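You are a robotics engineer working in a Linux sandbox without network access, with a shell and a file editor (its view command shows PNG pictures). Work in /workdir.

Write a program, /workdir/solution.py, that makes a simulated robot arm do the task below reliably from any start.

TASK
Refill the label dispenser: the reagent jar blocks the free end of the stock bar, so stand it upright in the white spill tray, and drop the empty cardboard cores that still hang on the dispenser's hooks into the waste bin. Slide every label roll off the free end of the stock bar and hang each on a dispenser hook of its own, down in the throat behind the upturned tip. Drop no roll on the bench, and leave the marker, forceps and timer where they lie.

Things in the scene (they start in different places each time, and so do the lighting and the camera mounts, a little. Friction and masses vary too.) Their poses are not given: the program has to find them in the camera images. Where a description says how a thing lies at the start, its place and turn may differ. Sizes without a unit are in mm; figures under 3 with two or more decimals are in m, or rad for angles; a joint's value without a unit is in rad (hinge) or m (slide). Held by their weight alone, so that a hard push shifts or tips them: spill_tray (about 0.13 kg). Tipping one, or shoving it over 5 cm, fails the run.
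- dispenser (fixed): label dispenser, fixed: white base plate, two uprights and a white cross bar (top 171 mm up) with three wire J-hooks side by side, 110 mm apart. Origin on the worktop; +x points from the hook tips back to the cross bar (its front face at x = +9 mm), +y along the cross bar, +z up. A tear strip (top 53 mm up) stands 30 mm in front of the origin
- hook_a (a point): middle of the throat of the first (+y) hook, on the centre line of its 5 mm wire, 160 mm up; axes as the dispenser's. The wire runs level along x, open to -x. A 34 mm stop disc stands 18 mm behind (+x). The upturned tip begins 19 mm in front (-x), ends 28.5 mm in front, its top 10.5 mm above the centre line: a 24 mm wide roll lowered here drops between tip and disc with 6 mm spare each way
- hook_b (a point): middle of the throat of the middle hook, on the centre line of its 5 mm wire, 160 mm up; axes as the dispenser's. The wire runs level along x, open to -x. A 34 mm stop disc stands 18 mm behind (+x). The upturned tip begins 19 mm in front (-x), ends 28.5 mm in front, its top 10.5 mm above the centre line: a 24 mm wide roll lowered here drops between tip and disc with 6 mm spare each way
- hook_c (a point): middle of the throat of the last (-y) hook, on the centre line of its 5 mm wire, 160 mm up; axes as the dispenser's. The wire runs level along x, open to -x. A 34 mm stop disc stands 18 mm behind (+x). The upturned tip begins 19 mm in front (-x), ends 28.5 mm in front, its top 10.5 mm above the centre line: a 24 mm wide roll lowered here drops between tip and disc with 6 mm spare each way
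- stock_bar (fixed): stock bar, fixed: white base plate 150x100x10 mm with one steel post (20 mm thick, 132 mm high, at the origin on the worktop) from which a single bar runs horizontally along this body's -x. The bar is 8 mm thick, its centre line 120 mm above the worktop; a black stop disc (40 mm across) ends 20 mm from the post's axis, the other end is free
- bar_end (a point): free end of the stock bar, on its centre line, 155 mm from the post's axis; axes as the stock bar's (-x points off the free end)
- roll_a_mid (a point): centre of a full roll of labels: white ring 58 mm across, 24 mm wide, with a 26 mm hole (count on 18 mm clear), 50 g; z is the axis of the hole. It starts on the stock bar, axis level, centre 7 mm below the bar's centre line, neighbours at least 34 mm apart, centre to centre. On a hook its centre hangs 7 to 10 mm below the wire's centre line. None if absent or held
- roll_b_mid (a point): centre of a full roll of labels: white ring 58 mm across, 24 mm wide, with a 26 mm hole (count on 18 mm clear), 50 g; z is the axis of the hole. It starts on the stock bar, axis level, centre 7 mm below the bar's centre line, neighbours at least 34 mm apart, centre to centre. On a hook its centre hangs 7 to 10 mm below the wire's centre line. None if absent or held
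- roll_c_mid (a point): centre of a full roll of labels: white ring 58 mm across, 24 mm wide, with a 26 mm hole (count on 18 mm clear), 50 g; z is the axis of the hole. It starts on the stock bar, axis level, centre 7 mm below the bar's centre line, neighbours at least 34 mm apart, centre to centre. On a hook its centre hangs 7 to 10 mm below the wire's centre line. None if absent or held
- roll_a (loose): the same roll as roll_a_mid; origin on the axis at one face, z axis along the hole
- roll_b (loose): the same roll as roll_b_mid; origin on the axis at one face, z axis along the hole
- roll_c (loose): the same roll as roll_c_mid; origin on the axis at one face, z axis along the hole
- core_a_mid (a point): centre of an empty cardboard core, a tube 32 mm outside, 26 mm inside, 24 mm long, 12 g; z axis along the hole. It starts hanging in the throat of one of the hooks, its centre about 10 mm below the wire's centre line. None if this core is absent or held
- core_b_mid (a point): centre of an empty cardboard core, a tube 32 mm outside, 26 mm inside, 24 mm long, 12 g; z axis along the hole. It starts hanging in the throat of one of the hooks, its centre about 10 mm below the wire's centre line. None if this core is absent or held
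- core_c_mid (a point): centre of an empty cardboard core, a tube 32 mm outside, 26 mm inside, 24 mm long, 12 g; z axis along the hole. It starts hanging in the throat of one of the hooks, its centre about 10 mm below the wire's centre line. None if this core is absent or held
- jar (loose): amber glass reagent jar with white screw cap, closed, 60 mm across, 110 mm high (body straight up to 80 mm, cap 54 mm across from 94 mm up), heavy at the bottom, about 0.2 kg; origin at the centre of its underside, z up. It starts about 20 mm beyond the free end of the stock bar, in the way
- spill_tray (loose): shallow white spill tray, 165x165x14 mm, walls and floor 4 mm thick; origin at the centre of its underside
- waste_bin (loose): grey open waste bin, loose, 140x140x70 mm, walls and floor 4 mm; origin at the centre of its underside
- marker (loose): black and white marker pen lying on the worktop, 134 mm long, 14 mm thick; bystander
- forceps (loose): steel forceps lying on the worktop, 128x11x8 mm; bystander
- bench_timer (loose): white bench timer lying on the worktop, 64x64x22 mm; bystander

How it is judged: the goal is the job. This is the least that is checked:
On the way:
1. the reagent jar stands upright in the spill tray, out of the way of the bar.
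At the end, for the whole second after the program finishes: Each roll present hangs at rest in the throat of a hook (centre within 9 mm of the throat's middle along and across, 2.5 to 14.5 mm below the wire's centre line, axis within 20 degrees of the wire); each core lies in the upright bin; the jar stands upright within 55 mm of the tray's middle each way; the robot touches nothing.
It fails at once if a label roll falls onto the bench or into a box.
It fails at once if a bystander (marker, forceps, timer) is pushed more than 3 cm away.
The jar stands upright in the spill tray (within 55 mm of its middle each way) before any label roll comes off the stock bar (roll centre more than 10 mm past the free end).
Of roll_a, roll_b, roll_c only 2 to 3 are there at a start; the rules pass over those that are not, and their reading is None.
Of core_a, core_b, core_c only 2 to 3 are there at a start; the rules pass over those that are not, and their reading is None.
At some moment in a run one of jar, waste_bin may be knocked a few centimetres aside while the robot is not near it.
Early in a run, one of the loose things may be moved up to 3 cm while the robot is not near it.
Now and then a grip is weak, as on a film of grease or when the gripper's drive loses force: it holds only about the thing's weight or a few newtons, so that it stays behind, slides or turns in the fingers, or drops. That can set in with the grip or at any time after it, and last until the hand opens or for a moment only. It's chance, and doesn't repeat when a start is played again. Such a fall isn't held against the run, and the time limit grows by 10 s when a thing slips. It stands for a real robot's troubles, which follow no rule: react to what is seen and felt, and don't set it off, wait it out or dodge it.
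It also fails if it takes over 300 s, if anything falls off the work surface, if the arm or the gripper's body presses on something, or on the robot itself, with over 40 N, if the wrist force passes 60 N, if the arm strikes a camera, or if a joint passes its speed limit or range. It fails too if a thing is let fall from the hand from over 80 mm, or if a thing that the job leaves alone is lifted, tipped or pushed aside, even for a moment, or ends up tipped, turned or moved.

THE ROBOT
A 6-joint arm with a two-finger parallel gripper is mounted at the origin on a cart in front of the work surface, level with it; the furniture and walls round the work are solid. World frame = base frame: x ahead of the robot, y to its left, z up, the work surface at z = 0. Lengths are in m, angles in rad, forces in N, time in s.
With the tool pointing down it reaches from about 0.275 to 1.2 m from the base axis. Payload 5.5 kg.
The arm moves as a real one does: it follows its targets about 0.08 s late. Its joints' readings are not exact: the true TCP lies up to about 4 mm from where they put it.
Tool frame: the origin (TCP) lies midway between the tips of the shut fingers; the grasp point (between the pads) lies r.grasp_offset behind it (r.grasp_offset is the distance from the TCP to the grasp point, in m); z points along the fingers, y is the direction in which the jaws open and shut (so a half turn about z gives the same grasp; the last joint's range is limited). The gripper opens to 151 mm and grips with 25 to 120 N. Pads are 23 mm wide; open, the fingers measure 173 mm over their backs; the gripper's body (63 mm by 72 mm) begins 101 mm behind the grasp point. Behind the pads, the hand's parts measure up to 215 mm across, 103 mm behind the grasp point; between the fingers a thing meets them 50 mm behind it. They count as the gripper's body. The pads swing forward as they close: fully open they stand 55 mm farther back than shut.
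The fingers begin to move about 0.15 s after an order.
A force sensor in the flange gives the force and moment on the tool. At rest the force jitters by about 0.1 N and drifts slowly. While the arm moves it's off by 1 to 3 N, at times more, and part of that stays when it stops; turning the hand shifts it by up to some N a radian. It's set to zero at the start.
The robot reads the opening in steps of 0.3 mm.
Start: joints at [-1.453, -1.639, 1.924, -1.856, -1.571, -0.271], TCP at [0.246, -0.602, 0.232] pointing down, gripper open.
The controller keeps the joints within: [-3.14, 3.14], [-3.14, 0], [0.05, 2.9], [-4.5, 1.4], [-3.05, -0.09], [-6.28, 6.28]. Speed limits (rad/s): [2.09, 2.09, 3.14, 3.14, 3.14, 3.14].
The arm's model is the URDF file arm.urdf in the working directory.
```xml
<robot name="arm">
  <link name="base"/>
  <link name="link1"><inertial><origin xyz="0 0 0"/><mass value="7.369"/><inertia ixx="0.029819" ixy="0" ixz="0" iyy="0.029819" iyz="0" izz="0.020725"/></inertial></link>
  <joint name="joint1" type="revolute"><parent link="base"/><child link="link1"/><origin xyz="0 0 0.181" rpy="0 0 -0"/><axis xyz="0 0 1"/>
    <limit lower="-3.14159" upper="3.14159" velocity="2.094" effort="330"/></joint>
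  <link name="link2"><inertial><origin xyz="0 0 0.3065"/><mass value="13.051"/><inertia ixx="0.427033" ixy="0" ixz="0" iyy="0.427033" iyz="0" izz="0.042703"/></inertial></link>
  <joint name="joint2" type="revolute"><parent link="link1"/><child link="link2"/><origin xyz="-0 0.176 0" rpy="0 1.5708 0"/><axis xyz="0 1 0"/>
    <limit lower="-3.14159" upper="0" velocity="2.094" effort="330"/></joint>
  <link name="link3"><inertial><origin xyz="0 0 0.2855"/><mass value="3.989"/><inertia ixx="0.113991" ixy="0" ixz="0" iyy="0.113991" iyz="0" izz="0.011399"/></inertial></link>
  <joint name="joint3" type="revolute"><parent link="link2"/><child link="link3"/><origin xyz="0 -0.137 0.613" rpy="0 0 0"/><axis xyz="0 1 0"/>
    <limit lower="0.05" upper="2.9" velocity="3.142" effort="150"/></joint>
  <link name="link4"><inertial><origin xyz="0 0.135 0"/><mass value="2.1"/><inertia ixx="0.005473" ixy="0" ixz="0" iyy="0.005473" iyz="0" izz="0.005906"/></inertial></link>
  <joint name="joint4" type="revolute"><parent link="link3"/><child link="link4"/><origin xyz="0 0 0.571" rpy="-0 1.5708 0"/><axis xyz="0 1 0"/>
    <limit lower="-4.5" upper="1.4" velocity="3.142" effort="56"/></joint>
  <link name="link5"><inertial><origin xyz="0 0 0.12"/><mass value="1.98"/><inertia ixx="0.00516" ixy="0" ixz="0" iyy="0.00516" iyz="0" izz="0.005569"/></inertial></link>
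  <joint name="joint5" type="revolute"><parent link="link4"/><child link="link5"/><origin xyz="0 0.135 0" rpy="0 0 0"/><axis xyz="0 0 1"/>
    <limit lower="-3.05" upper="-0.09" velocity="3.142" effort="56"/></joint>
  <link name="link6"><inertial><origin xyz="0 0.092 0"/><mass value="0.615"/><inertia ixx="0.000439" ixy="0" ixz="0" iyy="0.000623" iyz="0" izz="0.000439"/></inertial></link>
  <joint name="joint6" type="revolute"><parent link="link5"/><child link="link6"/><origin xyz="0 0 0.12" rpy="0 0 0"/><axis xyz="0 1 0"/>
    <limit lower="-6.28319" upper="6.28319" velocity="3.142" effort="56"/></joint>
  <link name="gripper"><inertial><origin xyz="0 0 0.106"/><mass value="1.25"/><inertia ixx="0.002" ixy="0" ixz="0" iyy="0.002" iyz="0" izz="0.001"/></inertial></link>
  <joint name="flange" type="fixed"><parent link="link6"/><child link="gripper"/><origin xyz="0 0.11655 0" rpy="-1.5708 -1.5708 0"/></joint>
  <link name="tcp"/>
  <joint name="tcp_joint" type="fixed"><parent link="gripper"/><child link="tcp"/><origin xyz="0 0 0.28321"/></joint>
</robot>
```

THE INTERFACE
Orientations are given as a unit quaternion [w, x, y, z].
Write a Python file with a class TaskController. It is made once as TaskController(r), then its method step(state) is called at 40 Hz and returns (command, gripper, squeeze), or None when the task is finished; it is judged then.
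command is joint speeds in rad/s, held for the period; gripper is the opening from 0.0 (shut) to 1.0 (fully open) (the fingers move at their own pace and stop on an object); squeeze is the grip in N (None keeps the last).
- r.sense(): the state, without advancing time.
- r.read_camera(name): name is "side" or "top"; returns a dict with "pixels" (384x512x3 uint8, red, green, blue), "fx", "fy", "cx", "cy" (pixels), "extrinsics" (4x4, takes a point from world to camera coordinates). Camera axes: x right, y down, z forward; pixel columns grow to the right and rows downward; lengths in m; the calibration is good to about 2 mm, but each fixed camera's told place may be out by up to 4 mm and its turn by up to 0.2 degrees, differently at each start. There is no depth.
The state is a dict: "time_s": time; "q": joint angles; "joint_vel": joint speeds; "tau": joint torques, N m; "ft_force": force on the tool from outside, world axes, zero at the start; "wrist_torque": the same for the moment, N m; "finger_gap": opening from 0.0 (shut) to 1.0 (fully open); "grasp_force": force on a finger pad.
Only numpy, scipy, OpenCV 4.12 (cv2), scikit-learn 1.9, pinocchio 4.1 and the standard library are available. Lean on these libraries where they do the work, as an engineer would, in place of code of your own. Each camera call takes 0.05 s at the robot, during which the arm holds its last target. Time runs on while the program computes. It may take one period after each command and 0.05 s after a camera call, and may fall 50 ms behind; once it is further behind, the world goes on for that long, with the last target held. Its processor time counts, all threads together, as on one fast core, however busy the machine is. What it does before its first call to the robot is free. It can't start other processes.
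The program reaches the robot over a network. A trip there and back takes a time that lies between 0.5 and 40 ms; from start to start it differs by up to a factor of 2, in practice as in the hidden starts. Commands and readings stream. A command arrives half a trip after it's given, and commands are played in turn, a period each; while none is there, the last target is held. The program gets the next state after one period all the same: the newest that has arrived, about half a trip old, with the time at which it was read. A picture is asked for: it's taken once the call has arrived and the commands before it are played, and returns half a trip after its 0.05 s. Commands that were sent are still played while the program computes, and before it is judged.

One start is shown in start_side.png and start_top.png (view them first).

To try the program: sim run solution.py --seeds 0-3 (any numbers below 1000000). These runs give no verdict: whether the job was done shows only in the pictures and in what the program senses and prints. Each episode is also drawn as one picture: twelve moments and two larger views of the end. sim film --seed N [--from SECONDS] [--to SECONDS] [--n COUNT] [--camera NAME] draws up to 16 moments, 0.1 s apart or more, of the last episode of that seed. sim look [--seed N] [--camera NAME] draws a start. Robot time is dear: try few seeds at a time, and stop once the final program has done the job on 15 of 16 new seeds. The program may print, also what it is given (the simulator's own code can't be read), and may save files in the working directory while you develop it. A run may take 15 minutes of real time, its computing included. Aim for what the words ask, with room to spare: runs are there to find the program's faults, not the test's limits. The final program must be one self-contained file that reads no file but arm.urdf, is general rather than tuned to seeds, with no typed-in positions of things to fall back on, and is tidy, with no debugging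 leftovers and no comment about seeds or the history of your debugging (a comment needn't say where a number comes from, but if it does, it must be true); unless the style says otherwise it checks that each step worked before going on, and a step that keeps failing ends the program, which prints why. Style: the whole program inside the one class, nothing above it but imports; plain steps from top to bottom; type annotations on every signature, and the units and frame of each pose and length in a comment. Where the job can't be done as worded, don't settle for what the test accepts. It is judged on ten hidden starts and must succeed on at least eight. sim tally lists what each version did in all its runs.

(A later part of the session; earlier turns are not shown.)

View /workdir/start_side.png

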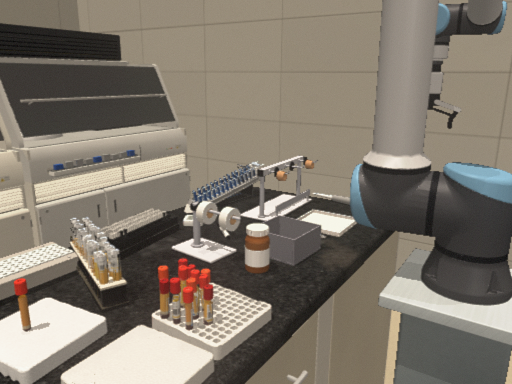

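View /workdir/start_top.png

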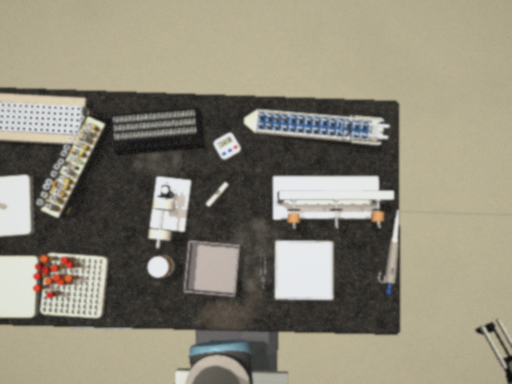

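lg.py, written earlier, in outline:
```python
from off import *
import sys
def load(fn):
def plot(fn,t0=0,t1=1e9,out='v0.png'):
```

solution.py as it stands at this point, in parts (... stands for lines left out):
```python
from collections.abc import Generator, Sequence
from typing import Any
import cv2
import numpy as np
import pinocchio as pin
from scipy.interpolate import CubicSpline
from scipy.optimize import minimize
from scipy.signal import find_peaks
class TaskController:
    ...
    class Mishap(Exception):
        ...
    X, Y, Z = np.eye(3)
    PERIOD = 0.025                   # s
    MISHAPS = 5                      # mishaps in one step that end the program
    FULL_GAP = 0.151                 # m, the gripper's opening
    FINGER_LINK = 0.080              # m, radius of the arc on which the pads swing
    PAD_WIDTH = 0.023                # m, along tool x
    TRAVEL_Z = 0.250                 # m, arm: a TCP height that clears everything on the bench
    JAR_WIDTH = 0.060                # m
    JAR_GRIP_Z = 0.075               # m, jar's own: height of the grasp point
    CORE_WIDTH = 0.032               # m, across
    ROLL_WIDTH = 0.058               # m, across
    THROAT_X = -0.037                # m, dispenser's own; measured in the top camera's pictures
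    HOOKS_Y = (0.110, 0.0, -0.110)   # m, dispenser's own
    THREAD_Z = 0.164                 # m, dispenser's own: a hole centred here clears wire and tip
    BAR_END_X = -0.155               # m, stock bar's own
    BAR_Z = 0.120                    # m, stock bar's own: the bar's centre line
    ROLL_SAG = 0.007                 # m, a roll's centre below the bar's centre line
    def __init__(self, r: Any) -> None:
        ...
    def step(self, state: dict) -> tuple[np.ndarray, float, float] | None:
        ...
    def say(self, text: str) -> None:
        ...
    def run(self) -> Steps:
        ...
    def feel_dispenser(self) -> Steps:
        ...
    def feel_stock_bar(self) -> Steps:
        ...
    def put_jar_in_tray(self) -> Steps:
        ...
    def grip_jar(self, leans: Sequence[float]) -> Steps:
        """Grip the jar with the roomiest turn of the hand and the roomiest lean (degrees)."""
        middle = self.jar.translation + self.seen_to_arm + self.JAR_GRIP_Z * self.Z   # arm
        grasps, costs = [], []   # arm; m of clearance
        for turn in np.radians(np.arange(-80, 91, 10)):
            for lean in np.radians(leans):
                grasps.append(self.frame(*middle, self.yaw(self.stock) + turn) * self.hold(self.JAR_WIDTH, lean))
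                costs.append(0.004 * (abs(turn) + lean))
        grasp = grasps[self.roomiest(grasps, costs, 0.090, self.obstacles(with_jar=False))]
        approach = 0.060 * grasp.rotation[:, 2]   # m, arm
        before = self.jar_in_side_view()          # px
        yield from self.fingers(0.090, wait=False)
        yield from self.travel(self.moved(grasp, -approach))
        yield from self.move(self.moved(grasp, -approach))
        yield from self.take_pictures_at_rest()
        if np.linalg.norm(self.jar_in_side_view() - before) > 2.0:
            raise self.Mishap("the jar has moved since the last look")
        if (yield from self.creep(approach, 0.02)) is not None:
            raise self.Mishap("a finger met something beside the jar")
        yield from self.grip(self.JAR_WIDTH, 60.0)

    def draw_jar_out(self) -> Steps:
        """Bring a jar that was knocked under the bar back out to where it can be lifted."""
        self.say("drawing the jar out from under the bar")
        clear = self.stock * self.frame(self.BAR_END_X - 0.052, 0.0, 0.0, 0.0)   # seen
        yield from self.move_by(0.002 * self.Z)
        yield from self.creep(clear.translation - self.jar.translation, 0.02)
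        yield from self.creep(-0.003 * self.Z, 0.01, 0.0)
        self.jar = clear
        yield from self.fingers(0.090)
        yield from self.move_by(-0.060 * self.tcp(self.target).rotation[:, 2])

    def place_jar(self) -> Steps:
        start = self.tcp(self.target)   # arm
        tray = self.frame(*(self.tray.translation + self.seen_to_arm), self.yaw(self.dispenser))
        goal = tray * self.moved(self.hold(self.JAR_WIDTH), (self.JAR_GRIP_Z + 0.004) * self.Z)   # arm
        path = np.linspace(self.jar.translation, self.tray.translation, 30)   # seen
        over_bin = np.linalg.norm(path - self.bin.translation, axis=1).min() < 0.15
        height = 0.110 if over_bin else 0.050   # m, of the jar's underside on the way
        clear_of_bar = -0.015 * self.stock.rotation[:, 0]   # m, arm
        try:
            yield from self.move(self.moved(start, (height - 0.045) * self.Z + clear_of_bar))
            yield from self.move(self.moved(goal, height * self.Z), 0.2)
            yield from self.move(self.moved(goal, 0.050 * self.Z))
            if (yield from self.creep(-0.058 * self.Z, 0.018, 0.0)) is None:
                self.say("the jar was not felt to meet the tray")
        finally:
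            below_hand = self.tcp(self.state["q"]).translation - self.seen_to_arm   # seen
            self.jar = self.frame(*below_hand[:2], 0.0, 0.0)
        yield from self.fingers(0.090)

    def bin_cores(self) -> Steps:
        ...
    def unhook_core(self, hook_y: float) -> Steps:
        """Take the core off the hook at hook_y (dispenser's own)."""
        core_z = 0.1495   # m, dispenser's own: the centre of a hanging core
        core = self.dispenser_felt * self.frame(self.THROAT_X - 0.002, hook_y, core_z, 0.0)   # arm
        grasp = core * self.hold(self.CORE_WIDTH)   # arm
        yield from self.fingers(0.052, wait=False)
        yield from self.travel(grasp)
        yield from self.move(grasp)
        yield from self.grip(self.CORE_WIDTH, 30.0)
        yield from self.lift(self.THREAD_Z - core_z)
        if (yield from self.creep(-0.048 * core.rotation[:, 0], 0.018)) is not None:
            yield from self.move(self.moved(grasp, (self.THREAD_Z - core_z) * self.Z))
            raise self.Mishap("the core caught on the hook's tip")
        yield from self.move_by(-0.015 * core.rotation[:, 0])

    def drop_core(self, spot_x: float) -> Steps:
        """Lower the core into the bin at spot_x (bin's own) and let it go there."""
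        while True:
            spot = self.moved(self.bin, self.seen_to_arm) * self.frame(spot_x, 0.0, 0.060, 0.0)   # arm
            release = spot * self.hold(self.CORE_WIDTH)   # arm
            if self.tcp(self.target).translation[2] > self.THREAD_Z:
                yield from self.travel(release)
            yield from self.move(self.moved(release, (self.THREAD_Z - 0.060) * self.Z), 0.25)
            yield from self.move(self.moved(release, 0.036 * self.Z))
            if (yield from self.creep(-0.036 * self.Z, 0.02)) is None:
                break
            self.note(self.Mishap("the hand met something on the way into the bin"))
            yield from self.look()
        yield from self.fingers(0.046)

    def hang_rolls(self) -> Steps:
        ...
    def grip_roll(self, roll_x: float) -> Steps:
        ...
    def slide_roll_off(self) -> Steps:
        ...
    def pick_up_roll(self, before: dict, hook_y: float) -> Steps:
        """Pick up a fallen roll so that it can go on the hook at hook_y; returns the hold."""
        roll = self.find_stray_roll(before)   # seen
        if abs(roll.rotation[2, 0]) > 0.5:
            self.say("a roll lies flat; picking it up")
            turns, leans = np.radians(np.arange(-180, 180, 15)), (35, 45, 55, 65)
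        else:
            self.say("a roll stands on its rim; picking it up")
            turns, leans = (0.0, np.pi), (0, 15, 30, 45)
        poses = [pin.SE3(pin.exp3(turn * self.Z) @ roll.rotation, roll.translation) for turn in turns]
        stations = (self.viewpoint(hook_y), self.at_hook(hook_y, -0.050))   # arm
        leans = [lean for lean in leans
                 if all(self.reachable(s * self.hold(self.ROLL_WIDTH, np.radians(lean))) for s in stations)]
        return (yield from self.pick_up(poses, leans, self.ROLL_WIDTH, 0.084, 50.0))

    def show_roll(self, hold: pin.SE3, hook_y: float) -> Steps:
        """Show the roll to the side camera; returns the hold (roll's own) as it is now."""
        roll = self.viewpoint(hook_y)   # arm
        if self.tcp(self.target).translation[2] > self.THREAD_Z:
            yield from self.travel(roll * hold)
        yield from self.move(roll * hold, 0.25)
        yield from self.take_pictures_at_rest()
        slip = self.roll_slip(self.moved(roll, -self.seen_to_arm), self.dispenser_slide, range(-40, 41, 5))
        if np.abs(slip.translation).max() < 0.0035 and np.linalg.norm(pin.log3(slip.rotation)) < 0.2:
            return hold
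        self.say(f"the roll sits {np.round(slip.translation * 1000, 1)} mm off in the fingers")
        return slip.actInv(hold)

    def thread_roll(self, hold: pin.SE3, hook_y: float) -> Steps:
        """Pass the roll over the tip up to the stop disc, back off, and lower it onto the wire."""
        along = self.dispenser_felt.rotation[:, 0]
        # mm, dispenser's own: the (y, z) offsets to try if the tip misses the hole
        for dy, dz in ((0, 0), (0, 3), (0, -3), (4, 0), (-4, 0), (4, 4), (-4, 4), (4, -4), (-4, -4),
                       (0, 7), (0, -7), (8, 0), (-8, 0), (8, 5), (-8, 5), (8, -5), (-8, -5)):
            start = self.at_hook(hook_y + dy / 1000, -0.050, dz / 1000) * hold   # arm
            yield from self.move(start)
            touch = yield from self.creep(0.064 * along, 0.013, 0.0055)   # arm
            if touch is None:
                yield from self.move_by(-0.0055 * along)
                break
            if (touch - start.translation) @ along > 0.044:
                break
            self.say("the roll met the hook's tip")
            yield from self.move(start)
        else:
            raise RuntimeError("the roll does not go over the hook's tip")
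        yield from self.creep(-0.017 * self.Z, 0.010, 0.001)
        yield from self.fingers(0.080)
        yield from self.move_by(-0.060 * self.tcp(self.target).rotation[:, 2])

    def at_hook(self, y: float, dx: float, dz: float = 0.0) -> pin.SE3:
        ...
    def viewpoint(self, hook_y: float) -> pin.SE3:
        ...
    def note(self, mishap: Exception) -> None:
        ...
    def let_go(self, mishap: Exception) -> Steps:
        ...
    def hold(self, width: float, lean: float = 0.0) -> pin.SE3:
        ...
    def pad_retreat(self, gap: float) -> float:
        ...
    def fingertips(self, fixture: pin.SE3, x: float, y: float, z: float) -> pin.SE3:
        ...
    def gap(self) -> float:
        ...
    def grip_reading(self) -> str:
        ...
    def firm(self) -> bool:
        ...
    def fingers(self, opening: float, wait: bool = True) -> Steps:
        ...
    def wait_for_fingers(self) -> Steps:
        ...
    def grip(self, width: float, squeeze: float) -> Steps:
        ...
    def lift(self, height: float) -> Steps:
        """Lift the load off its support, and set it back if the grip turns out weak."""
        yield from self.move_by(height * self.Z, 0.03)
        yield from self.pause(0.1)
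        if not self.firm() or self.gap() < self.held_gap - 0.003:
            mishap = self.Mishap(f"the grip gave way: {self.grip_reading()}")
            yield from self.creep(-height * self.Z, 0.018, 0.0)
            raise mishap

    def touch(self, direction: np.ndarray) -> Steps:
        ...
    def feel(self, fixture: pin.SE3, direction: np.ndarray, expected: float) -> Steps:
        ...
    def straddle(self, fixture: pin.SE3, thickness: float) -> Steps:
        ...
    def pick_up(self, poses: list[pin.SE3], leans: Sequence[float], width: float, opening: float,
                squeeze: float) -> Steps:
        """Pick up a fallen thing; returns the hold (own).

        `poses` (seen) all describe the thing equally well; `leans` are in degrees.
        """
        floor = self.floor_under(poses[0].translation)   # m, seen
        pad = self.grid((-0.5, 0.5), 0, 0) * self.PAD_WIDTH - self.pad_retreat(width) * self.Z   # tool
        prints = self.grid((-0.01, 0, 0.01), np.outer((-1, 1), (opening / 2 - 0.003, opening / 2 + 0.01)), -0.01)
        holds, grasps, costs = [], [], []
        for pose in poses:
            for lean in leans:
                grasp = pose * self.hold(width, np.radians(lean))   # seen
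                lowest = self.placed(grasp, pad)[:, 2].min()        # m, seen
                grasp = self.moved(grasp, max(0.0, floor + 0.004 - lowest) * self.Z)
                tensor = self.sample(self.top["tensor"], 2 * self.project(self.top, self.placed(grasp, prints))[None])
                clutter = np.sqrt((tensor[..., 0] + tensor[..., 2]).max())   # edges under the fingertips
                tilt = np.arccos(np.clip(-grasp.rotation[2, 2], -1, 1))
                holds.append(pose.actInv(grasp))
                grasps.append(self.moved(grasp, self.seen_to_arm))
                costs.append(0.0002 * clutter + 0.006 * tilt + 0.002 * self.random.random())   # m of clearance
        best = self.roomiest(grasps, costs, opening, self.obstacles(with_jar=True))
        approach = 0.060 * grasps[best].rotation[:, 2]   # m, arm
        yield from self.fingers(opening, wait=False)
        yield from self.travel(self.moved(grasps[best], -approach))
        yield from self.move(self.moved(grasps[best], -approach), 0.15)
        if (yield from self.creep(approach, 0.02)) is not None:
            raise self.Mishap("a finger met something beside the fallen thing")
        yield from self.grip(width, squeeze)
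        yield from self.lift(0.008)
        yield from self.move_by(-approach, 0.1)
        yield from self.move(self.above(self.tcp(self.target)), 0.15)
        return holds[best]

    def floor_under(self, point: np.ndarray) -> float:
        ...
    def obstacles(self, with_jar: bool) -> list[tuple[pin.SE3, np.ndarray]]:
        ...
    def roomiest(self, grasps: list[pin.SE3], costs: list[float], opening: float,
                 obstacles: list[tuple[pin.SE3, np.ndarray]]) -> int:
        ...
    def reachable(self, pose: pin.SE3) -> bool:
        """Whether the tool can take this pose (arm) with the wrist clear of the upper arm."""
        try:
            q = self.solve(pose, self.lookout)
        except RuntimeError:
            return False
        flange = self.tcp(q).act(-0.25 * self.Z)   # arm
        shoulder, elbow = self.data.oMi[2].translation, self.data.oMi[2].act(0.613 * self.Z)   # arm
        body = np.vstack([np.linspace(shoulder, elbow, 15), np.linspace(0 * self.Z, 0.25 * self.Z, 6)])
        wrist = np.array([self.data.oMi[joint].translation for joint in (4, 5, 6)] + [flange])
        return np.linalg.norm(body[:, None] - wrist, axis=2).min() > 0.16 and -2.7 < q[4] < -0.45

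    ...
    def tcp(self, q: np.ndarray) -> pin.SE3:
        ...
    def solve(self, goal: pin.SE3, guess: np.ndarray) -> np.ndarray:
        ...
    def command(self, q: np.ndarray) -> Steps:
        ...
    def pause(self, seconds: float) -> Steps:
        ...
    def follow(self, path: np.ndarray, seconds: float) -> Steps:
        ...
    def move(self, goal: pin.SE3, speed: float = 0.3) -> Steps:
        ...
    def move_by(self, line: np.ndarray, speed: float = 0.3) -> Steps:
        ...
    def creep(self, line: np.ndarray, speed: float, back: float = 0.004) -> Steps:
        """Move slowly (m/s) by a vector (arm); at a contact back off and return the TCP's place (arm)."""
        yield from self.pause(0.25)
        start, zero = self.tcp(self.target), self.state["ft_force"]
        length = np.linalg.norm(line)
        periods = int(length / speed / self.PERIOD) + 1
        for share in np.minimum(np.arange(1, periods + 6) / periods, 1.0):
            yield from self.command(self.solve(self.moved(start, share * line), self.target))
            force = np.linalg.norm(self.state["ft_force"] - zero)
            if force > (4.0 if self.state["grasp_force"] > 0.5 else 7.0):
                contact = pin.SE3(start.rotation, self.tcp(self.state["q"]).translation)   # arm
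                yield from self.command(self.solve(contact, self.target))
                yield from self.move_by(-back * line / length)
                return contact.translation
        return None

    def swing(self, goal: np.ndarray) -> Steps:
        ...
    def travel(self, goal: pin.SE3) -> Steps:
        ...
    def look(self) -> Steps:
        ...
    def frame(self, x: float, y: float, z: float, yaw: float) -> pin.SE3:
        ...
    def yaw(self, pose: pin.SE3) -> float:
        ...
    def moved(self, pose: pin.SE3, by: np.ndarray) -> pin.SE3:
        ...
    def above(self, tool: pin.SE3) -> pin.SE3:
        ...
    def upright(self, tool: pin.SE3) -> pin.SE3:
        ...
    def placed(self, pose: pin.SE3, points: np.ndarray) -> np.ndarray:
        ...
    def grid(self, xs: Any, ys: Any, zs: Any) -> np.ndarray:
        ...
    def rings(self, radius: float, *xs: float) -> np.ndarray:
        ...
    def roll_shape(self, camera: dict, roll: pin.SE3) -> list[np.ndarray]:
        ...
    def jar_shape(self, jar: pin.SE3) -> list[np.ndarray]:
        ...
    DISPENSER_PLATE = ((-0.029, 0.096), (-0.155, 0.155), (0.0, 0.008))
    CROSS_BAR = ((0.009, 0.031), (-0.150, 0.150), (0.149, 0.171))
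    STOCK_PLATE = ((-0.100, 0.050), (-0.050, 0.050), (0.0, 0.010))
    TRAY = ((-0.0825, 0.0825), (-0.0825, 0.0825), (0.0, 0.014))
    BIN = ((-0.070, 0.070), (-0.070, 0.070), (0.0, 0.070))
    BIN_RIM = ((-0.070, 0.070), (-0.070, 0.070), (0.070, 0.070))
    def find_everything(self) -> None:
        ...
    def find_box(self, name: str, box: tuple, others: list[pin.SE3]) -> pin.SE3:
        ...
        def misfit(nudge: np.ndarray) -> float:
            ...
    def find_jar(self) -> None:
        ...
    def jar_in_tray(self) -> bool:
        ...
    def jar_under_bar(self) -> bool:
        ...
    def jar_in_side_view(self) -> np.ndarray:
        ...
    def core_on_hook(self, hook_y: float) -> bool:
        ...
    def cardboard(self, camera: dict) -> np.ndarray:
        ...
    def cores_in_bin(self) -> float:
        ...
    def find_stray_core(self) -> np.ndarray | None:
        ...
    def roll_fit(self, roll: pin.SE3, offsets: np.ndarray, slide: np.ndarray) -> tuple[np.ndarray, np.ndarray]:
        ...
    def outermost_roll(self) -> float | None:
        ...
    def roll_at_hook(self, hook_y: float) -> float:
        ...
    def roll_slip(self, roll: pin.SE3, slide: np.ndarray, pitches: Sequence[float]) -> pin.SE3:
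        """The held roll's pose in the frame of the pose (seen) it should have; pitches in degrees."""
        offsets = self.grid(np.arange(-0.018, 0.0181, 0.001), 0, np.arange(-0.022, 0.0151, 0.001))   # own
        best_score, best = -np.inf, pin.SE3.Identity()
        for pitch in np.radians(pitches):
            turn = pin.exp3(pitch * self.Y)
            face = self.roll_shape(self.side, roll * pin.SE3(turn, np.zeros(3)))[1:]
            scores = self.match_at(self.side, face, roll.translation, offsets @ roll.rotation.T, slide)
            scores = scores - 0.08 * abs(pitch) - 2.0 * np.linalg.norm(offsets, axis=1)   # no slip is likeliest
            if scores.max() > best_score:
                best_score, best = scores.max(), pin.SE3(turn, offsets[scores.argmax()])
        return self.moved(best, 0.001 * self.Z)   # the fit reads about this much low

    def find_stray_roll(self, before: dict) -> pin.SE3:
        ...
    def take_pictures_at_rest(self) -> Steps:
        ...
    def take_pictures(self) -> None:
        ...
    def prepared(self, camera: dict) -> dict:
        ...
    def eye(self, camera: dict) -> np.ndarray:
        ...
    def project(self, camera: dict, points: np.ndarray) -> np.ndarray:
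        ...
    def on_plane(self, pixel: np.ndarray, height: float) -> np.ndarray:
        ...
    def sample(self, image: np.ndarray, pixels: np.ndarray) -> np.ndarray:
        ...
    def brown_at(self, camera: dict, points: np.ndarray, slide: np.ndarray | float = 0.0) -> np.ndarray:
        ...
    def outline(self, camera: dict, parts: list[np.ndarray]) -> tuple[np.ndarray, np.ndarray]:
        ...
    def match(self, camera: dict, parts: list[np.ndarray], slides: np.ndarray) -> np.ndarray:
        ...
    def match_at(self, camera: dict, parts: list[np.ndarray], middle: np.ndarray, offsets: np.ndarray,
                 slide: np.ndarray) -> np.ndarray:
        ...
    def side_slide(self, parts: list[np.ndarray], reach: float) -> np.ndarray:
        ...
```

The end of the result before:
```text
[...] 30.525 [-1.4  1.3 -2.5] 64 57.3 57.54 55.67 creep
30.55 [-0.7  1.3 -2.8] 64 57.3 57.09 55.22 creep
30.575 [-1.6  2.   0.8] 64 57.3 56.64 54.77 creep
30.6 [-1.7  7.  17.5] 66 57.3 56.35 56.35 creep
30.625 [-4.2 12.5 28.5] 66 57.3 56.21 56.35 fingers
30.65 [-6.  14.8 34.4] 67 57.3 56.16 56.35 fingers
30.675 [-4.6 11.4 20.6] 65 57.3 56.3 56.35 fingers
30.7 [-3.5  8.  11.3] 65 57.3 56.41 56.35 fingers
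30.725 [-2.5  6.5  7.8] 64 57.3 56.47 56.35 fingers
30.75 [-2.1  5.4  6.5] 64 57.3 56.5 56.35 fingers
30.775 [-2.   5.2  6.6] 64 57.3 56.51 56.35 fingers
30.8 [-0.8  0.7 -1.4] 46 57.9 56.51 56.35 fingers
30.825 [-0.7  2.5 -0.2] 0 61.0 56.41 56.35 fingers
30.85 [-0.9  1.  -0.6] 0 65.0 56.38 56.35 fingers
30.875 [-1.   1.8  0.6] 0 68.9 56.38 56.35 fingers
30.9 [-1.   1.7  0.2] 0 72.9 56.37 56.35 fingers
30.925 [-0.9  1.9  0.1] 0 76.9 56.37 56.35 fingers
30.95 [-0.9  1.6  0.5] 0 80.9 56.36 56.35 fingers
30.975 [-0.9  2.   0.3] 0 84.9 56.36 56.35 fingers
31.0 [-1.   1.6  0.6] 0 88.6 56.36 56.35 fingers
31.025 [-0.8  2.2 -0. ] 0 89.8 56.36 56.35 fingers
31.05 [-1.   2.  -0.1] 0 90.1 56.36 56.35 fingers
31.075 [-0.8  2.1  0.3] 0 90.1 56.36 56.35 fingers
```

```bash
cd /workdir; python - <<'E'
s=open('solution.py').read()
def rep(a,b,n=1):
    global s
    assert s.count(a)==n,(s.count(a),a); s=s.replace(a,b)
rep('''            if (yield from self.creep(-0.058 * self.Z, 0.018, 0.0)) is None:
                self.say("the jar was not felt to meet the tray")
''','''            touch = yield from self.creep(-0.044 * self.Z, 0.015, 0.0)   # the jar may have slid down
            if touch is None and (yield from self.creep(-0.012 * self.Z, 0.006, 0.0)) is None:
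                self.say("the jar was not felt to meet the tray")
''')
rep("self.creep(approach, 0.02)","self.creep(approach, 0.015)",2)
rep("self.creep(-0.036 * self.Z, 0.02)","self.creep(-0.036 * self.Z, 0.015)")
rep("self.creep(-height * self.Z, 0.018, 0.0)","self.creep(-height * self.Z, 0.012, 0.0)")
rep("self.creep(-0.048 * core.rotation[:, 0], 0.018)","self.creep(-0.048 * core.rotation[:, 0], 0.016)")
rep("self.creep(-0.003 * self.Z, 0.01, 0.0)","self.creep(-0.003 * self.Z, 0.006, 0.0)")
rep("self.command(self.solve(contact, self.target))","self.command(self.solve(self.moved(contact, -0.0005 * line / length), self.target))")
rep("self.grip(self.JAR_WIDTH, 60.0)","self.grip(self.JAR_WIDTH, 50.0)")
rep("0.064 * along, 0.013, 0.0055","0.064 * along, 0.013, 0.005")
rep("self.creep(-0.017 * self.Z, 0.010, 0.001)","self.creep(-0.017 * self.Z, 0.010, 0.0005)")
open('solution.py','w').write(s)
E
cat > inj.txt <<'E'
_Logged = TaskController
class TaskController(_Logged):
    did_core = did_roll = False
    def drop_core(s, spot):
        if not s.did_core:
            s.did_core = True
            here = s.tcp(s.target)
            p = CORE_AT(s)
            g = s.frame(p[0], p[1], 0.05, 0.6) * s.hold(0.032)
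            yield from s.travel(g); yield from s.move(g, 0.1); yield from s.fingers(0.05)
            raise s.Mishap('INJECTED core drop')
        yield from super().drop_core(spot)
    def show_roll(s, hold, y):
        if not s.did_roll:
            s.did_roll = True
            g = s.stock_felt * s.frame(*ROLL_AT) * pin.SE3(pin.exp3(TILT * s.Y), np.zeros(3)) * hold
            yield from s.travel(g); yield from s.move(g, 0.1); yield from s.fingers(0.08)
            raise s.Mishap('INJECTED roll drop')
        return (yield from super().show_roll(hold, y))
def CORE_AT(s):
    return (s.tray.translation + s.bin.translation) / 2 + [0.10, 0, 0]
E
(cat solution.py wrap.txt inj.txt; echo "ROLL_AT=(-0.21,0.0,0.031,0.3); TILT=0.0") > dev.py; mv logs/* old/; sim run dev.py --seeds 11
```

```text
seed 11: stopped at 62.18 s: the force at the wrist passed 60 N (62.18 s, 2.8 s of it while the program computed)
  peaks (forces smoothed over 0.04 s; joint_speed as a share of its limit): {'wrist_N': 81.6, 'joint_speed': 0.72}
  printed:
    logs/1799226923635515857.pkl
     13.8 s  dispenser felt [ 2.3 -1.4  0.9] mm from where it was seen
     35.7 s  the jar stands in the tray
     48.1 s  stock bar felt [ 5.2 -3.2  0.5] mm from where it was seen
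seed 11 drawn, picture: /workdir/pics/film_42_11.png
1 run
```

```bash
cd /workdir; sim film --seed 11 --from 59 --to 62.2 --n 6
```

View /workdir/pics/film_42_11.png

```text
picture: /workdir/pics/part_0_11.png
```

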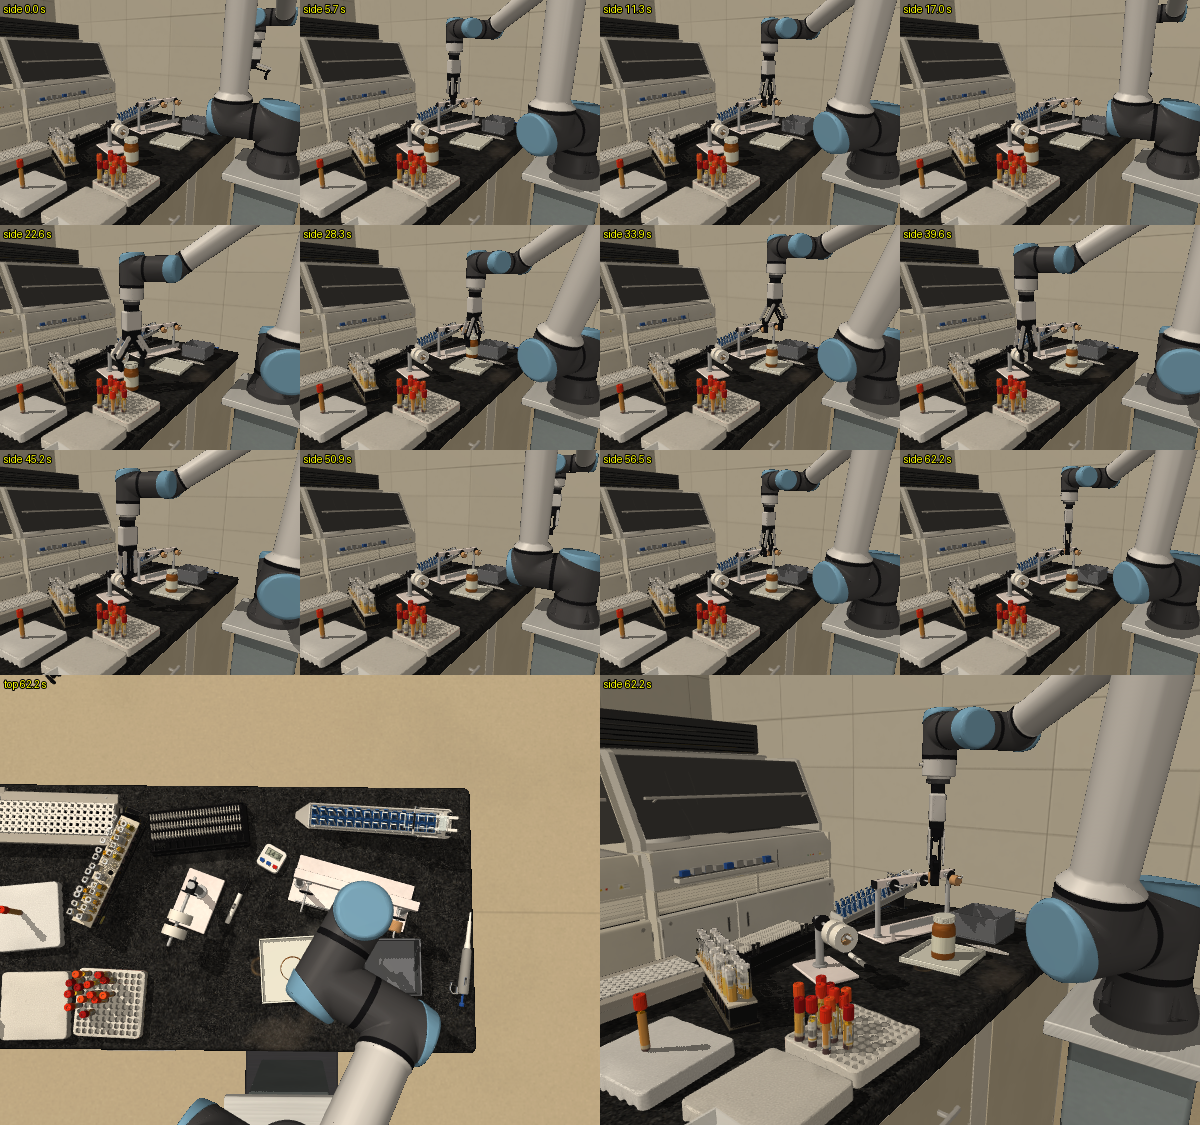

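```bash
cd /workdir; sed -i 's/    return (s.tray.translation + s.bin.translation).*/    return s.dispenser_felt.act(np.array([-0.112, 0.05, 0]))/; s/0.05, 0.6) \* s.hold/0.05, s.yaw(s.dispenser)) * s.hold/' inj.txt
(cat solution.py wrap.txt inj.txt; echo "ROLL_AT=(-0.21,0.0,0.031,0.3); TILT=0.0") > dev.py; rm logs/*; sim run dev.py --seeds 4
```

```text
seed 4: ran (176.9 s, 7.98 s of it while the program computed)
  peaks (forces smoothed over 0.04 s; joint_speed as a share of its limit): {'wrist_N': 11.52, 'joint_speed': 0.72}
  printed:
    logs/1799227017181460836.pkl
     13.5 s  dispenser felt [ 2.  -4.5  0.8] mm from where it was seen
     35.1 s  the jar stands in the tray
     47.1 s  stock bar felt [ 3.4 -5.9  0.4] mm from where it was seen
     62.0 s  INJECTED core drop
     89.9 s  the grip gave way: 0 N at a gap of 31 mm
    114.2 s  2 cores lie in the bin
    126.4 s  INJECTED roll drop
    130.1 s  the roll is not on its hook
    130.1 s  a roll stands on its rim; picking it up
    154.9 s  a roll hangs on hook c
    174.8 s  a roll hangs on hook a
    174.8 s  done
seed 4 drawn, picture: /workdir/pics/film_43_4.png
1 run
```

```bash
cd /workdir; mv logs/* old/; (cat solution.py wrap.txt inj.txt; echo "ROLL_AT=(-0.22,0.0,0.036,0.3); TILT=-0.9; TaskController.did_core=True") > dev.py; sim run dev.py --seeds 11-12
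```

View /workdir/pics/film_43_4.png

```text
seed 11: ran (128.22 s, 5.58 s of it while the program computed)
  peaks (forces smoothed over 0.04 s; joint_speed as a share of its limit): {'wrist_N': 16.51, 'joint_speed': 0.72}
  printed:
    logs/1799227297892222536.pkl
     13.7 s  dispenser felt [ 2.3 -1.4  0.9] mm from where it was seen
     35.7 s  the jar stands in the tray
     48.1 s  stock bar felt [ 5.2 -3.2  0.5] mm from where it was seen
     79.2 s  2 cores lie in the bin
     85.2 s  the grip gave way: 2 N at a gap of 58 mm
    101.5 s  INJECTED roll drop
    106.9 s  the roll is not on its hook
    106.9 s  a roll lies flat; picking it up
    126.8 s  the roll sits [3. 0. 0.] mm off in the fingers
    126.8 s  giving up: the arm cannot reach [ 0.507 -0.233  0.149]
seed 12: ran (119.73 s, 5.13 s of it while the program computed)
  peaks (forces smoothed over 0.04 s; joint_speed as a share of its limit): {'wrist_N': 11.46, 'joint_speed': 0.72}
  printed:
    logs/1799227296948518331.pkl
     12.6 s  dispenser felt [-3.  -4.6  0.7] mm from where it was seen
     18.9 s  the jar has moved since the last look
     32.5 s  drawing the jar out from under the bar
     63.5 s  the jar stands in the tray
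     75.5 s  stock bar felt [-2.  -8.3  0.3] mm from where it was seen
    108.8 s  2 cores lie in the bin
    118.4 s  giving up: the arm cannot reach [0.397 0.3   0.136]
seed 11 drawn, picture: /workdir/pics/film_45_11.png
seed 12 drawn, picture: /workdir/pics/film_45_12.png
2 run
```

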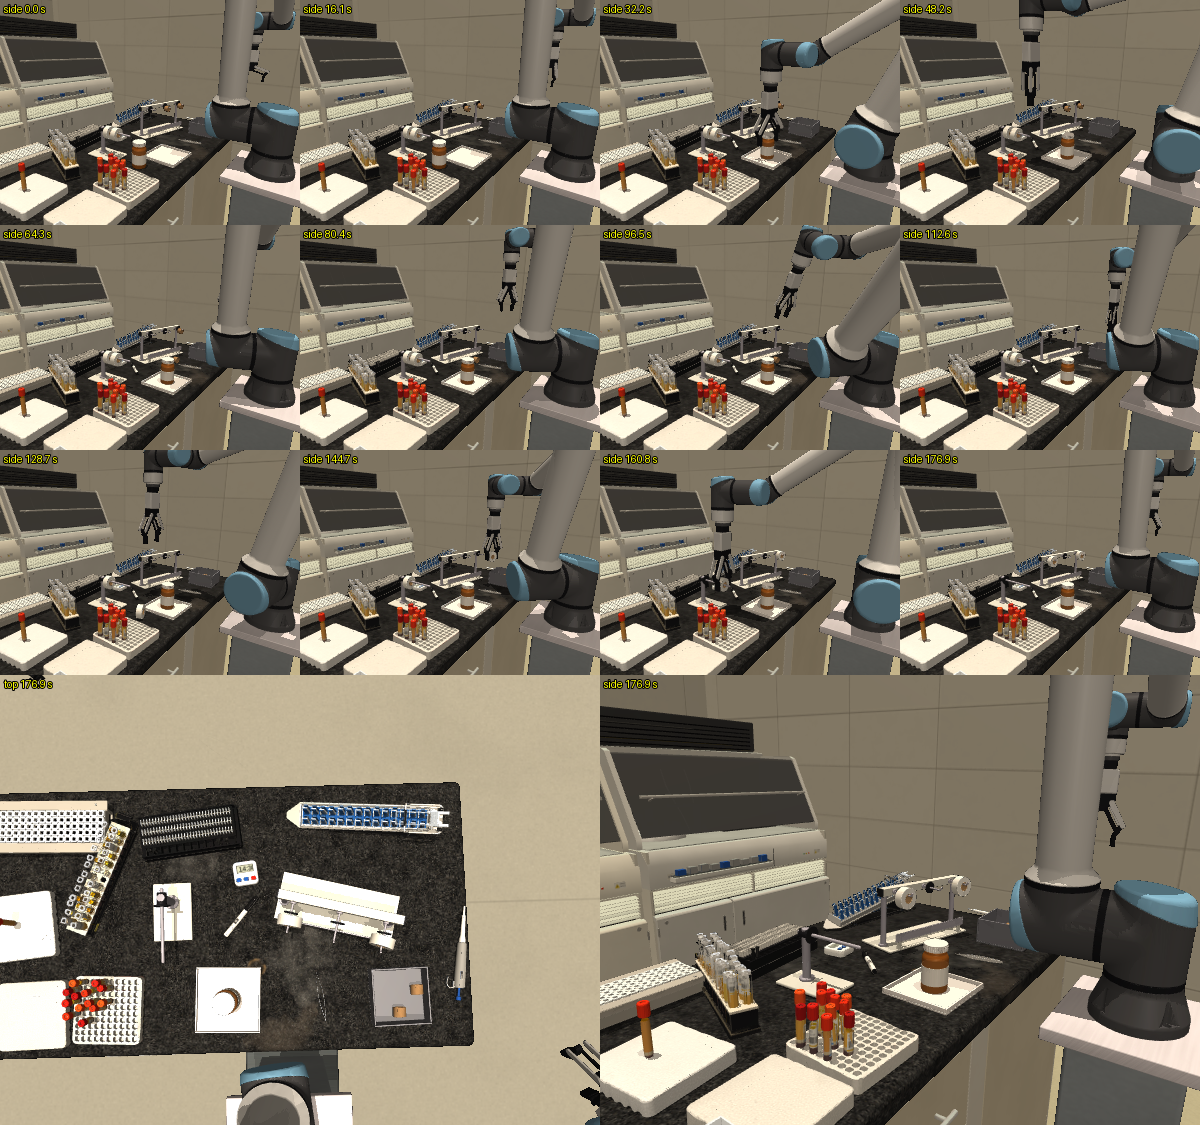

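```bash
cd /workdir; python - <<'E'
from lg import *
f='logs/1799227297892222536.pkl';tr,p,s,k=load(f);c=T(R(None));vars(c).update(k)
print(c.target,c.tcp(c.target)); c.side=p[-1][2]
for x in tr[-700::50]: print(round(x[0]['time_s'],1),x[1])
for l in (35,45,55,65):
  for st in (c.viewpoint(-.11),c.at_hook(-.11,-.05)):
    g=st*c.hold(.058,np.radians(l))
    try: print(l,c.solve(g,c.lookout),c.reachable(g))
    except Exception as e: print(l,e)
sheet(f,100,130,k=3,cols=2)
E
```

View /workdir/pics/film_45_11.png

```text
[-1.253 -2.29   2.79  -2.621 -0.978 -0.74 ]   R =
    0.666191    -0.335228     0.666191
   -0.237042    -0.942137    -0.237042
    0.707107 -1.38765e-09    -0.707107
  p =  0.493917 -0.230089  0.148297

109.3 [-0.276 -1.822  2.036 -1.785 -1.571  1.181]
110.6 [ 0.09  -1.948  2.136 -1.773 -1.426  1.662]
111.8 [-0.433 -1.996  2.304 -1.482 -0.874  0.992]
113.1 [-0.433 -1.757  2.54  -1.957 -0.874  0.992]
114.3 [-0.404 -1.728  2.557 -2.025 -0.863  1.027]
115.6 [-0.374 -1.693  2.572 -2.1   -0.852  1.065]
116.8 [-0.343 -1.655  2.587 -2.178 -0.842  1.103]
118.1 [-0.335 -1.664  2.584 -2.172 -0.84   1.113]
119.3 [-0.433 -1.881  2.459 -1.751 -0.874  0.992]
120.6 [-0.3   -2.026  2.252 -1.597 -1.001  1.212]
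121.8 [ 0.201 -1.893  2.092 -1.769 -1.571  1.758]
123.1 [-0.328 -1.862  2.071 -1.779 -1.571  0.561]
124.3 [-0.76  -1.837  2.054 -1.787 -1.571 -0.417]
125.6 [-1.185 -2.368  2.579 -2.311 -1.055 -0.701]
35 [-1.06  -2.13   2.649 -2.576 -1.184 -0.622] True
35 [-1.029 -2.028  2.607 -2.618 -1.164 -0.663] True
45 [-1.205 -2.21   2.779 -2.715 -1.003 -0.691] True
45 [-1.158 -2.07   2.734 -2.797 -0.989 -0.719] True
55 the arm cannot reach [ 0.509 -0.235  0.151]
55 the arm cannot reach [ 0.538 -0.242  0.151]
65 the arm cannot reach [ 0.51  -0.236  0.155]
65 the arm cannot reach [ 0.54  -0.242  0.155]
```

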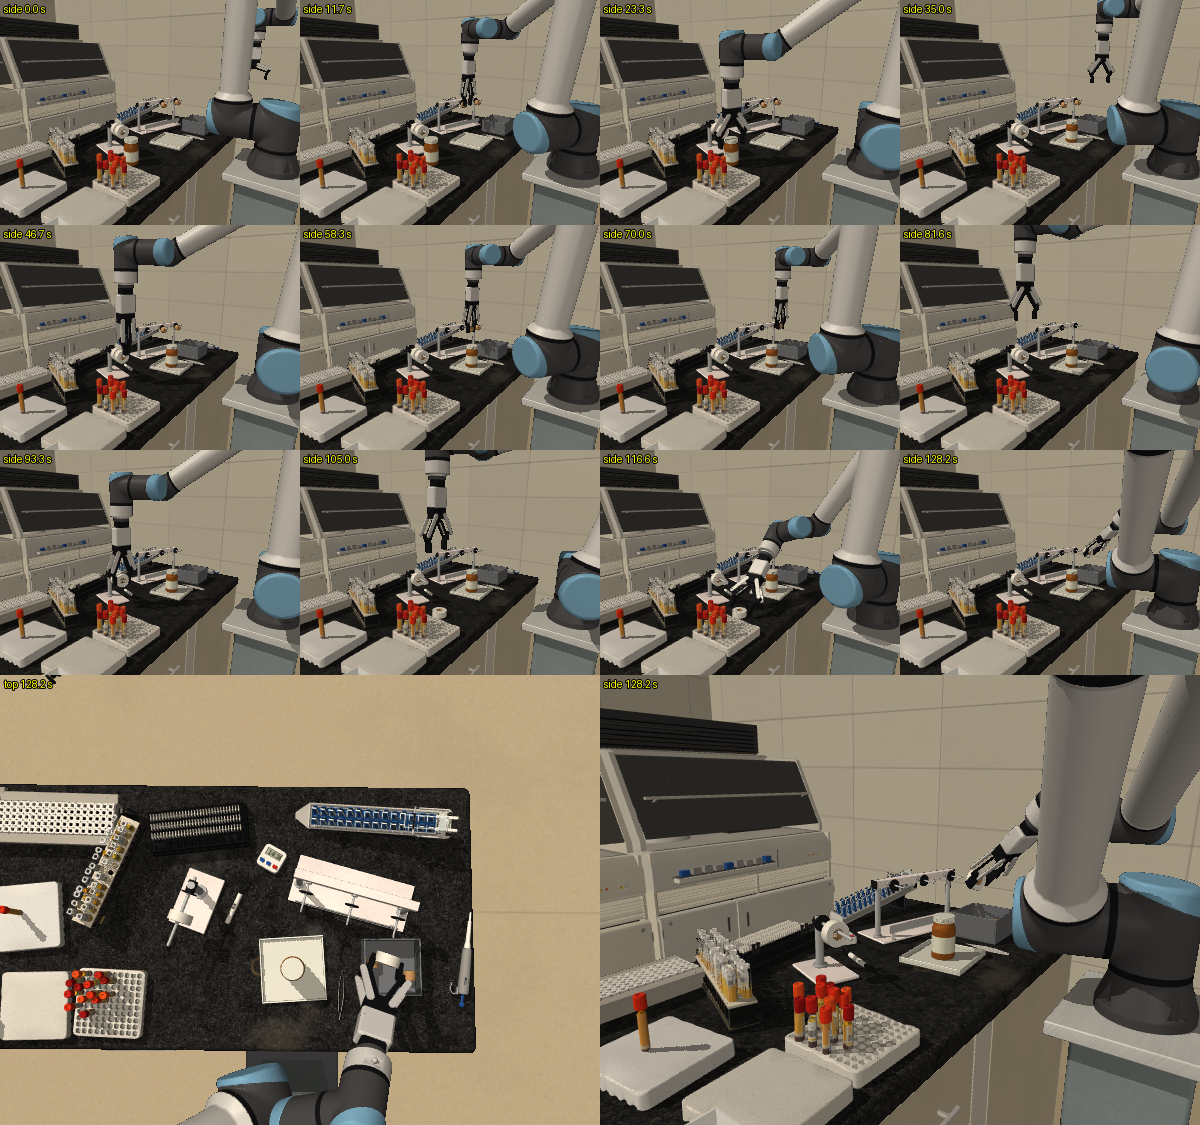

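```bash
cd /workdir; python - <<'E'
from lg import *
import pinocchio as pin
f='logs/1799227297892222536.pkl';tr,p,s,k=load(f);c=T(R(None));vars(c).update(k)
c.side=c.prepared(p[-1][2]); roll=c.moved(c.viewpoint(-.11),-c.seen_to_arm)
sl=c.roll_slip(roll,c.dispenser_slide,range(-40,41,5));print(sl.translation,np.degrees(pin.log3(sl.rotation)))
for a in range(-30,31,5):
    o=c.grid(np.arange(-.01,.01,.001),0,np.arange(-.01,.01,.001));G=roll*pin.SE3(pin.exp3(np.radians(a)*c.Y),np.zeros(3));sh=c.roll_shape(c.side,G)
    print(a,c.match_at(c.side,sh[1:],roll.translation,o@roll.rotation.T,c.dispenser_slide).max().round(3),c.match_at(c.side,sh,roll.translation,o@roll.rotation.T,c.dispenser_slide).max().round(3))
row=[]
for G in (None,roll,roll*sl):
    w=30;K=10;ce=np.rint(c.project(c.side,roll.translation)).astype(int)
    im=cv2.resize(c.side['pixels'][ce[1]-w:ce[1]+w,ce[0]-w:ce[0]+w],None,fx=K,fy=K,interpolation=cv2.INTER_CUBIC)
    if G is not None:
      for u in (c.outline(c.side,c.roll_shape(c.side,G))[0]+c.dispenser_slide-ce+w+.5)*K: cv2.circle(im,tuple(u.astype(int)),2,(0,0,255),-1)
    row.append(im)
cv2.imwrite('v0.png',np.hstack(row)[:,:,::-1])
for x in tr:
  if 115.5<x[0]['time_s']<119 and round(x[0]['time_s']*40)%4==0: print(round(x[0]['time_s'],1),x[0]['ft_force'].round(1),round(x[0]['grasp_force']),round(x[0]['finger_gap']*151,1),x[3].split('/')[4])
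c.tcp(np.array([-0.343,-1.655,2.587,-2.178,-0.842,1.103]));print([c.data.oMi[j].translation for j in(4,5,6)])
E
```

View /workdir/v0.png

```text
[0.003 0.    0.   ] [ 0. 15.  0.]
-30 0.232 0.252
-25 0.24 0.266
-20 0.243 0.265
-15 0.245 0.272
-10 0.24 0.27
-5 0.228 0.262
0 0.253 0.269
5 0.271 0.284
10 0.279 0.299
15 0.286 0.299
20 0.275 0.285
25 0.252 0.266
30 0.226 0.248
115.6 [-1.2 -1.8 -1. ] 0 84.0 creep
115.7 [-0.6 -1.8 -1. ] 0 84.0 creep
115.8 [-0.8 -1.5 -1.2] 0 84.0 creep
115.9 [-0.4 -1.9 -0.6] 0 84.0 creep
116.0 [-0.8 -2.4 -0.8] 0 84.0 creep
116.1 [-0.8 -1.6 -1.1] 0 84.0 creep
116.2 [-0.9 -1.5 -1. ] 0 84.0 creep
116.3 [-0.6 -2.1 -0.6] 0 84.0 creep
116.4 [-1.1 -2.1 -1.1] 0 84.0 creep
116.5 [-0.4 -2.5 -0.4] 0 84.0 creep
116.6 [-0.  -2.3 -0.8] 0 84.0 creep
116.7 [-0.4 -1.9 -0.9] 0 84.0 creep
116.8 [-0.3 -2.  -1. ] 0 84.0 creep
116.9 [-0.5 -1.7 -1.4] 0 84.0 creep
117.0 [-0.8 -1.8 -0.9] 0 84.0 creep
117.1 [-0.7 -2.  -0.8] 0 84.0 creep
117.2 [-1.  -1.9 -0.4] 0 84.0 creep
117.3 [-1.2 -1.7 -1.1] 0 84.0 grip
117.4 [-0.8 -1.6 -0.9] 0 84.0 grip
117.5 [-0.8 -1.4 -1.1] 0 80.3 grip
117.6 [-0.6 -1.7 -1. ] 0 64.3 grip
117.7 [-6.1 -6.3 12.6] 50 55.2 grip
117.8 [-5.7 -6.2 12.4] 50 55.2 lift
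117.9 [-2.6 -3.7  5.1] 51 55.2 lift
118.0 [-1.5 -1.3 -2.7] 52 54.8 lift
118.1 [-1.2 -2.  -1. ] 52 54.8 lift
118.2 [-0.4 -1.8 -1.2] 52 54.8 move_by
118.3 [-0.7 -1.7 -2.4] 52 54.8 move_by
118.4 [-1.3 -0.6 -2.7] 53 54.8 move_by
118.5 [-0.6 -1.4 -3.2] 53 54.8 move_by
118.6 [-1.5 -1.7 -1.7] 53 54.8 move_by
118.7 [-0.6 -1.7 -1.4] 53 54.8 move_by
118.8 [-0.7 -1.9 -0.3] 53 54.8 move_by
118.9 [-0.7 -1.4 -1.2] 53 54.8 move
119.0 [-1.  -1.  -2.9] 53 54.8 move
[array([ 0.285, -0.06 ,  0.333]), array([0.331, 0.067, 0.333]), array([0.438, 0.028, 0.295])]
```

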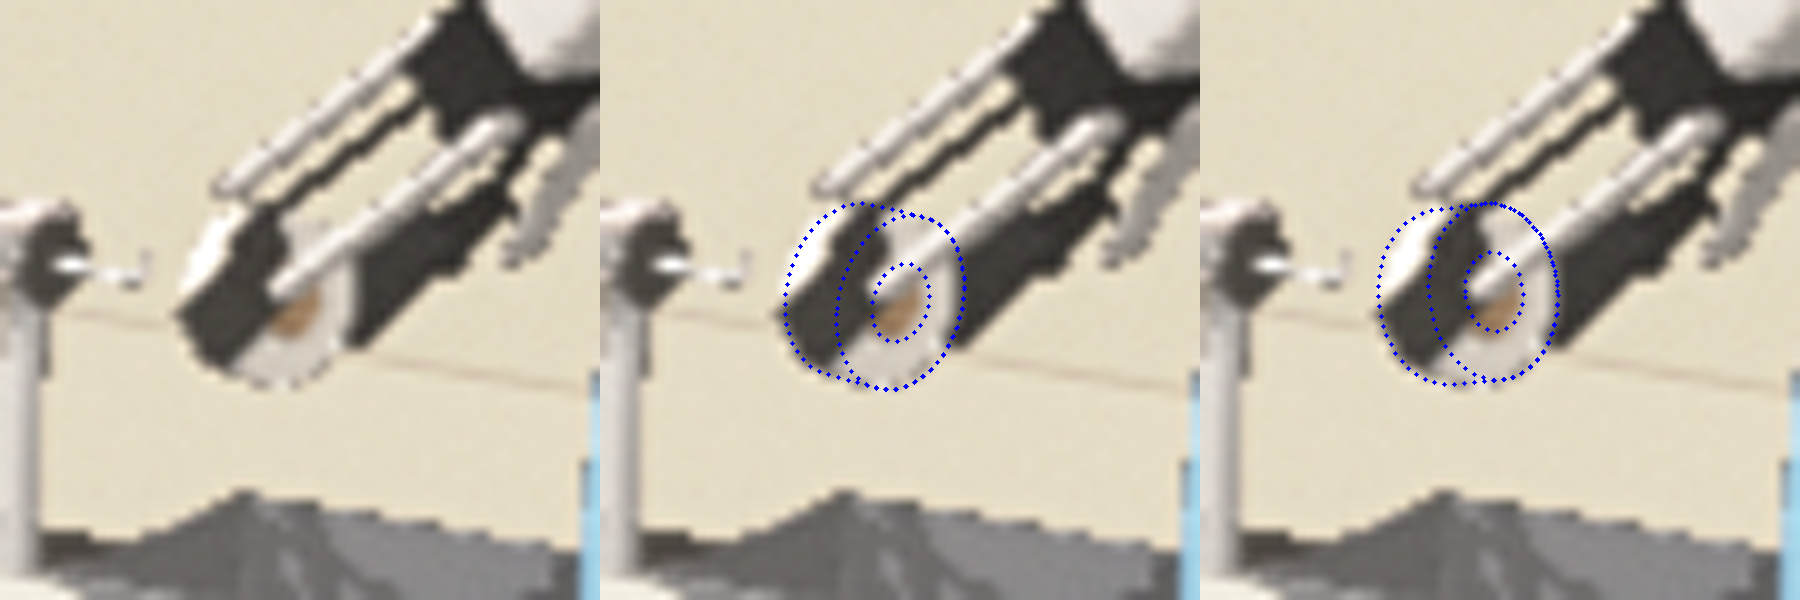

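```bash
cd /workdir; python - <<'E'
s=open('solution.py').read()
def rep(a,b,n=1):
    global s
    assert s.count(a)==n,(s.count(a),a); s=s.replace(a,b)
rep("scores = scores - 0.08 * abs(pitch) - 2.0 * np.linalg.norm(offsets, axis=1)   # no slip is likeliest",
    "scores = scores - 0.05 * (pitch != 0) - 2.0 * np.linalg.norm(offsets, axis=1)   # no slip is likeliest")
rep("range(-40, 41, 5)","range(-42, 43, 7)")
rep("np.linalg.norm(pin.log3(slip.rotation)) < 0.2:","np.allclose(slip.rotation, np.eye(3)):")
rep("(35, 45, 55, 65)","(30, 37, 45, 55, 65)")
rep("self.hold(self.ROLL_WIDTH, np.radians(lean))) for s in stations","self.hold(self.ROLL_WIDTH, np.radians(lean + 5))) for s in stations")
rep('''        return np.linalg.norm(body[:, None] - wrist, axis=2).min() > 0.16 and -2.7 < q[4] < -0.45''',
'''        apart = np.linalg.norm(body[:, None] - wrist, axis=2).min()   # m, between centre lines
        return bool(apart > 0.16 and wrist[:3, 2].min() > 0.2 and -2.7 < q[4] < -0.45)''')
rep("with the wrist clear of the upper arm.","with the wrist clear of upper arm and bench.")
rep('''        self.say(f"the roll sits {np.round(slip.translation * 1000, 1)} mm off in the fingers")''',
'''        pitch = np.degrees(pin.log3(slip.rotation)[1])
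        self.say(f"the roll sits {np.round(slip.translation * 1000)} mm and {pitch:.0f} degrees off in the fingers")''')
open('solution.py','w').write(s)
E
mv logs/* old/; (cat solution.py wrap.txt inj.txt; echo "ROLL_AT=(-0.20,0.0,0.036,0.3); TILT=-0.9; TaskController.did_core=True") > dev.py; sim run dev.py --seeds 11; sim run dev.py --seeds 8
```

```text
seed 11: ran (149.76 s, 6.61 s of it while the program computed)
  peaks (forces smoothed over 0.04 s; joint_speed as a share of its limit): {'wrist_N': 39.08, 'joint_speed': 0.72}
  printed:
    logs/1799227557158211787.pkl
     13.6 s  dispenser felt [ 2.3 -1.4  0.9] mm from where it was seen
     35.5 s  the jar stands in the tray
     47.9 s  stock bar felt [ 5.2 -3.2  0.5] mm from where it was seen
     79.1 s  2 cores lie in the bin
     92.0 s  INJECTED roll drop
     97.4 s  the roll is not on its hook
     97.4 s  a roll lies flat; picking it up
    128.7 s  a roll hangs on hook c
    147.6 s  a roll hangs on hook a
    147.6 s  done
seed 11 drawn, picture: /workdir/pics/film_46_11.png
1 run
seed 8: ran (88.29 s, 3.97 s of it while the program computed)
  peaks (forces smoothed over 0.04 s; joint_speed as a share of its limit): {'wrist_N': 11.87, 'joint_speed': 0.72}
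  printed:
    logs/1799227814324590957.pkl
     13.1 s  dispenser felt [-1.9 -1.5  0.8] mm from where it was seen
     34.4 s  the jar stands in the tray
     46.3 s  stock bar felt [-0.8 -3.6  0.4] mm from where it was seen
     77.4 s  2 cores lie in the bin
     87.0 s  giving up: the arm cannot reach [0.496 0.246 0.079]
seed 8 drawn, picture: /workdir/pics/film_47_8.png
1 run
```

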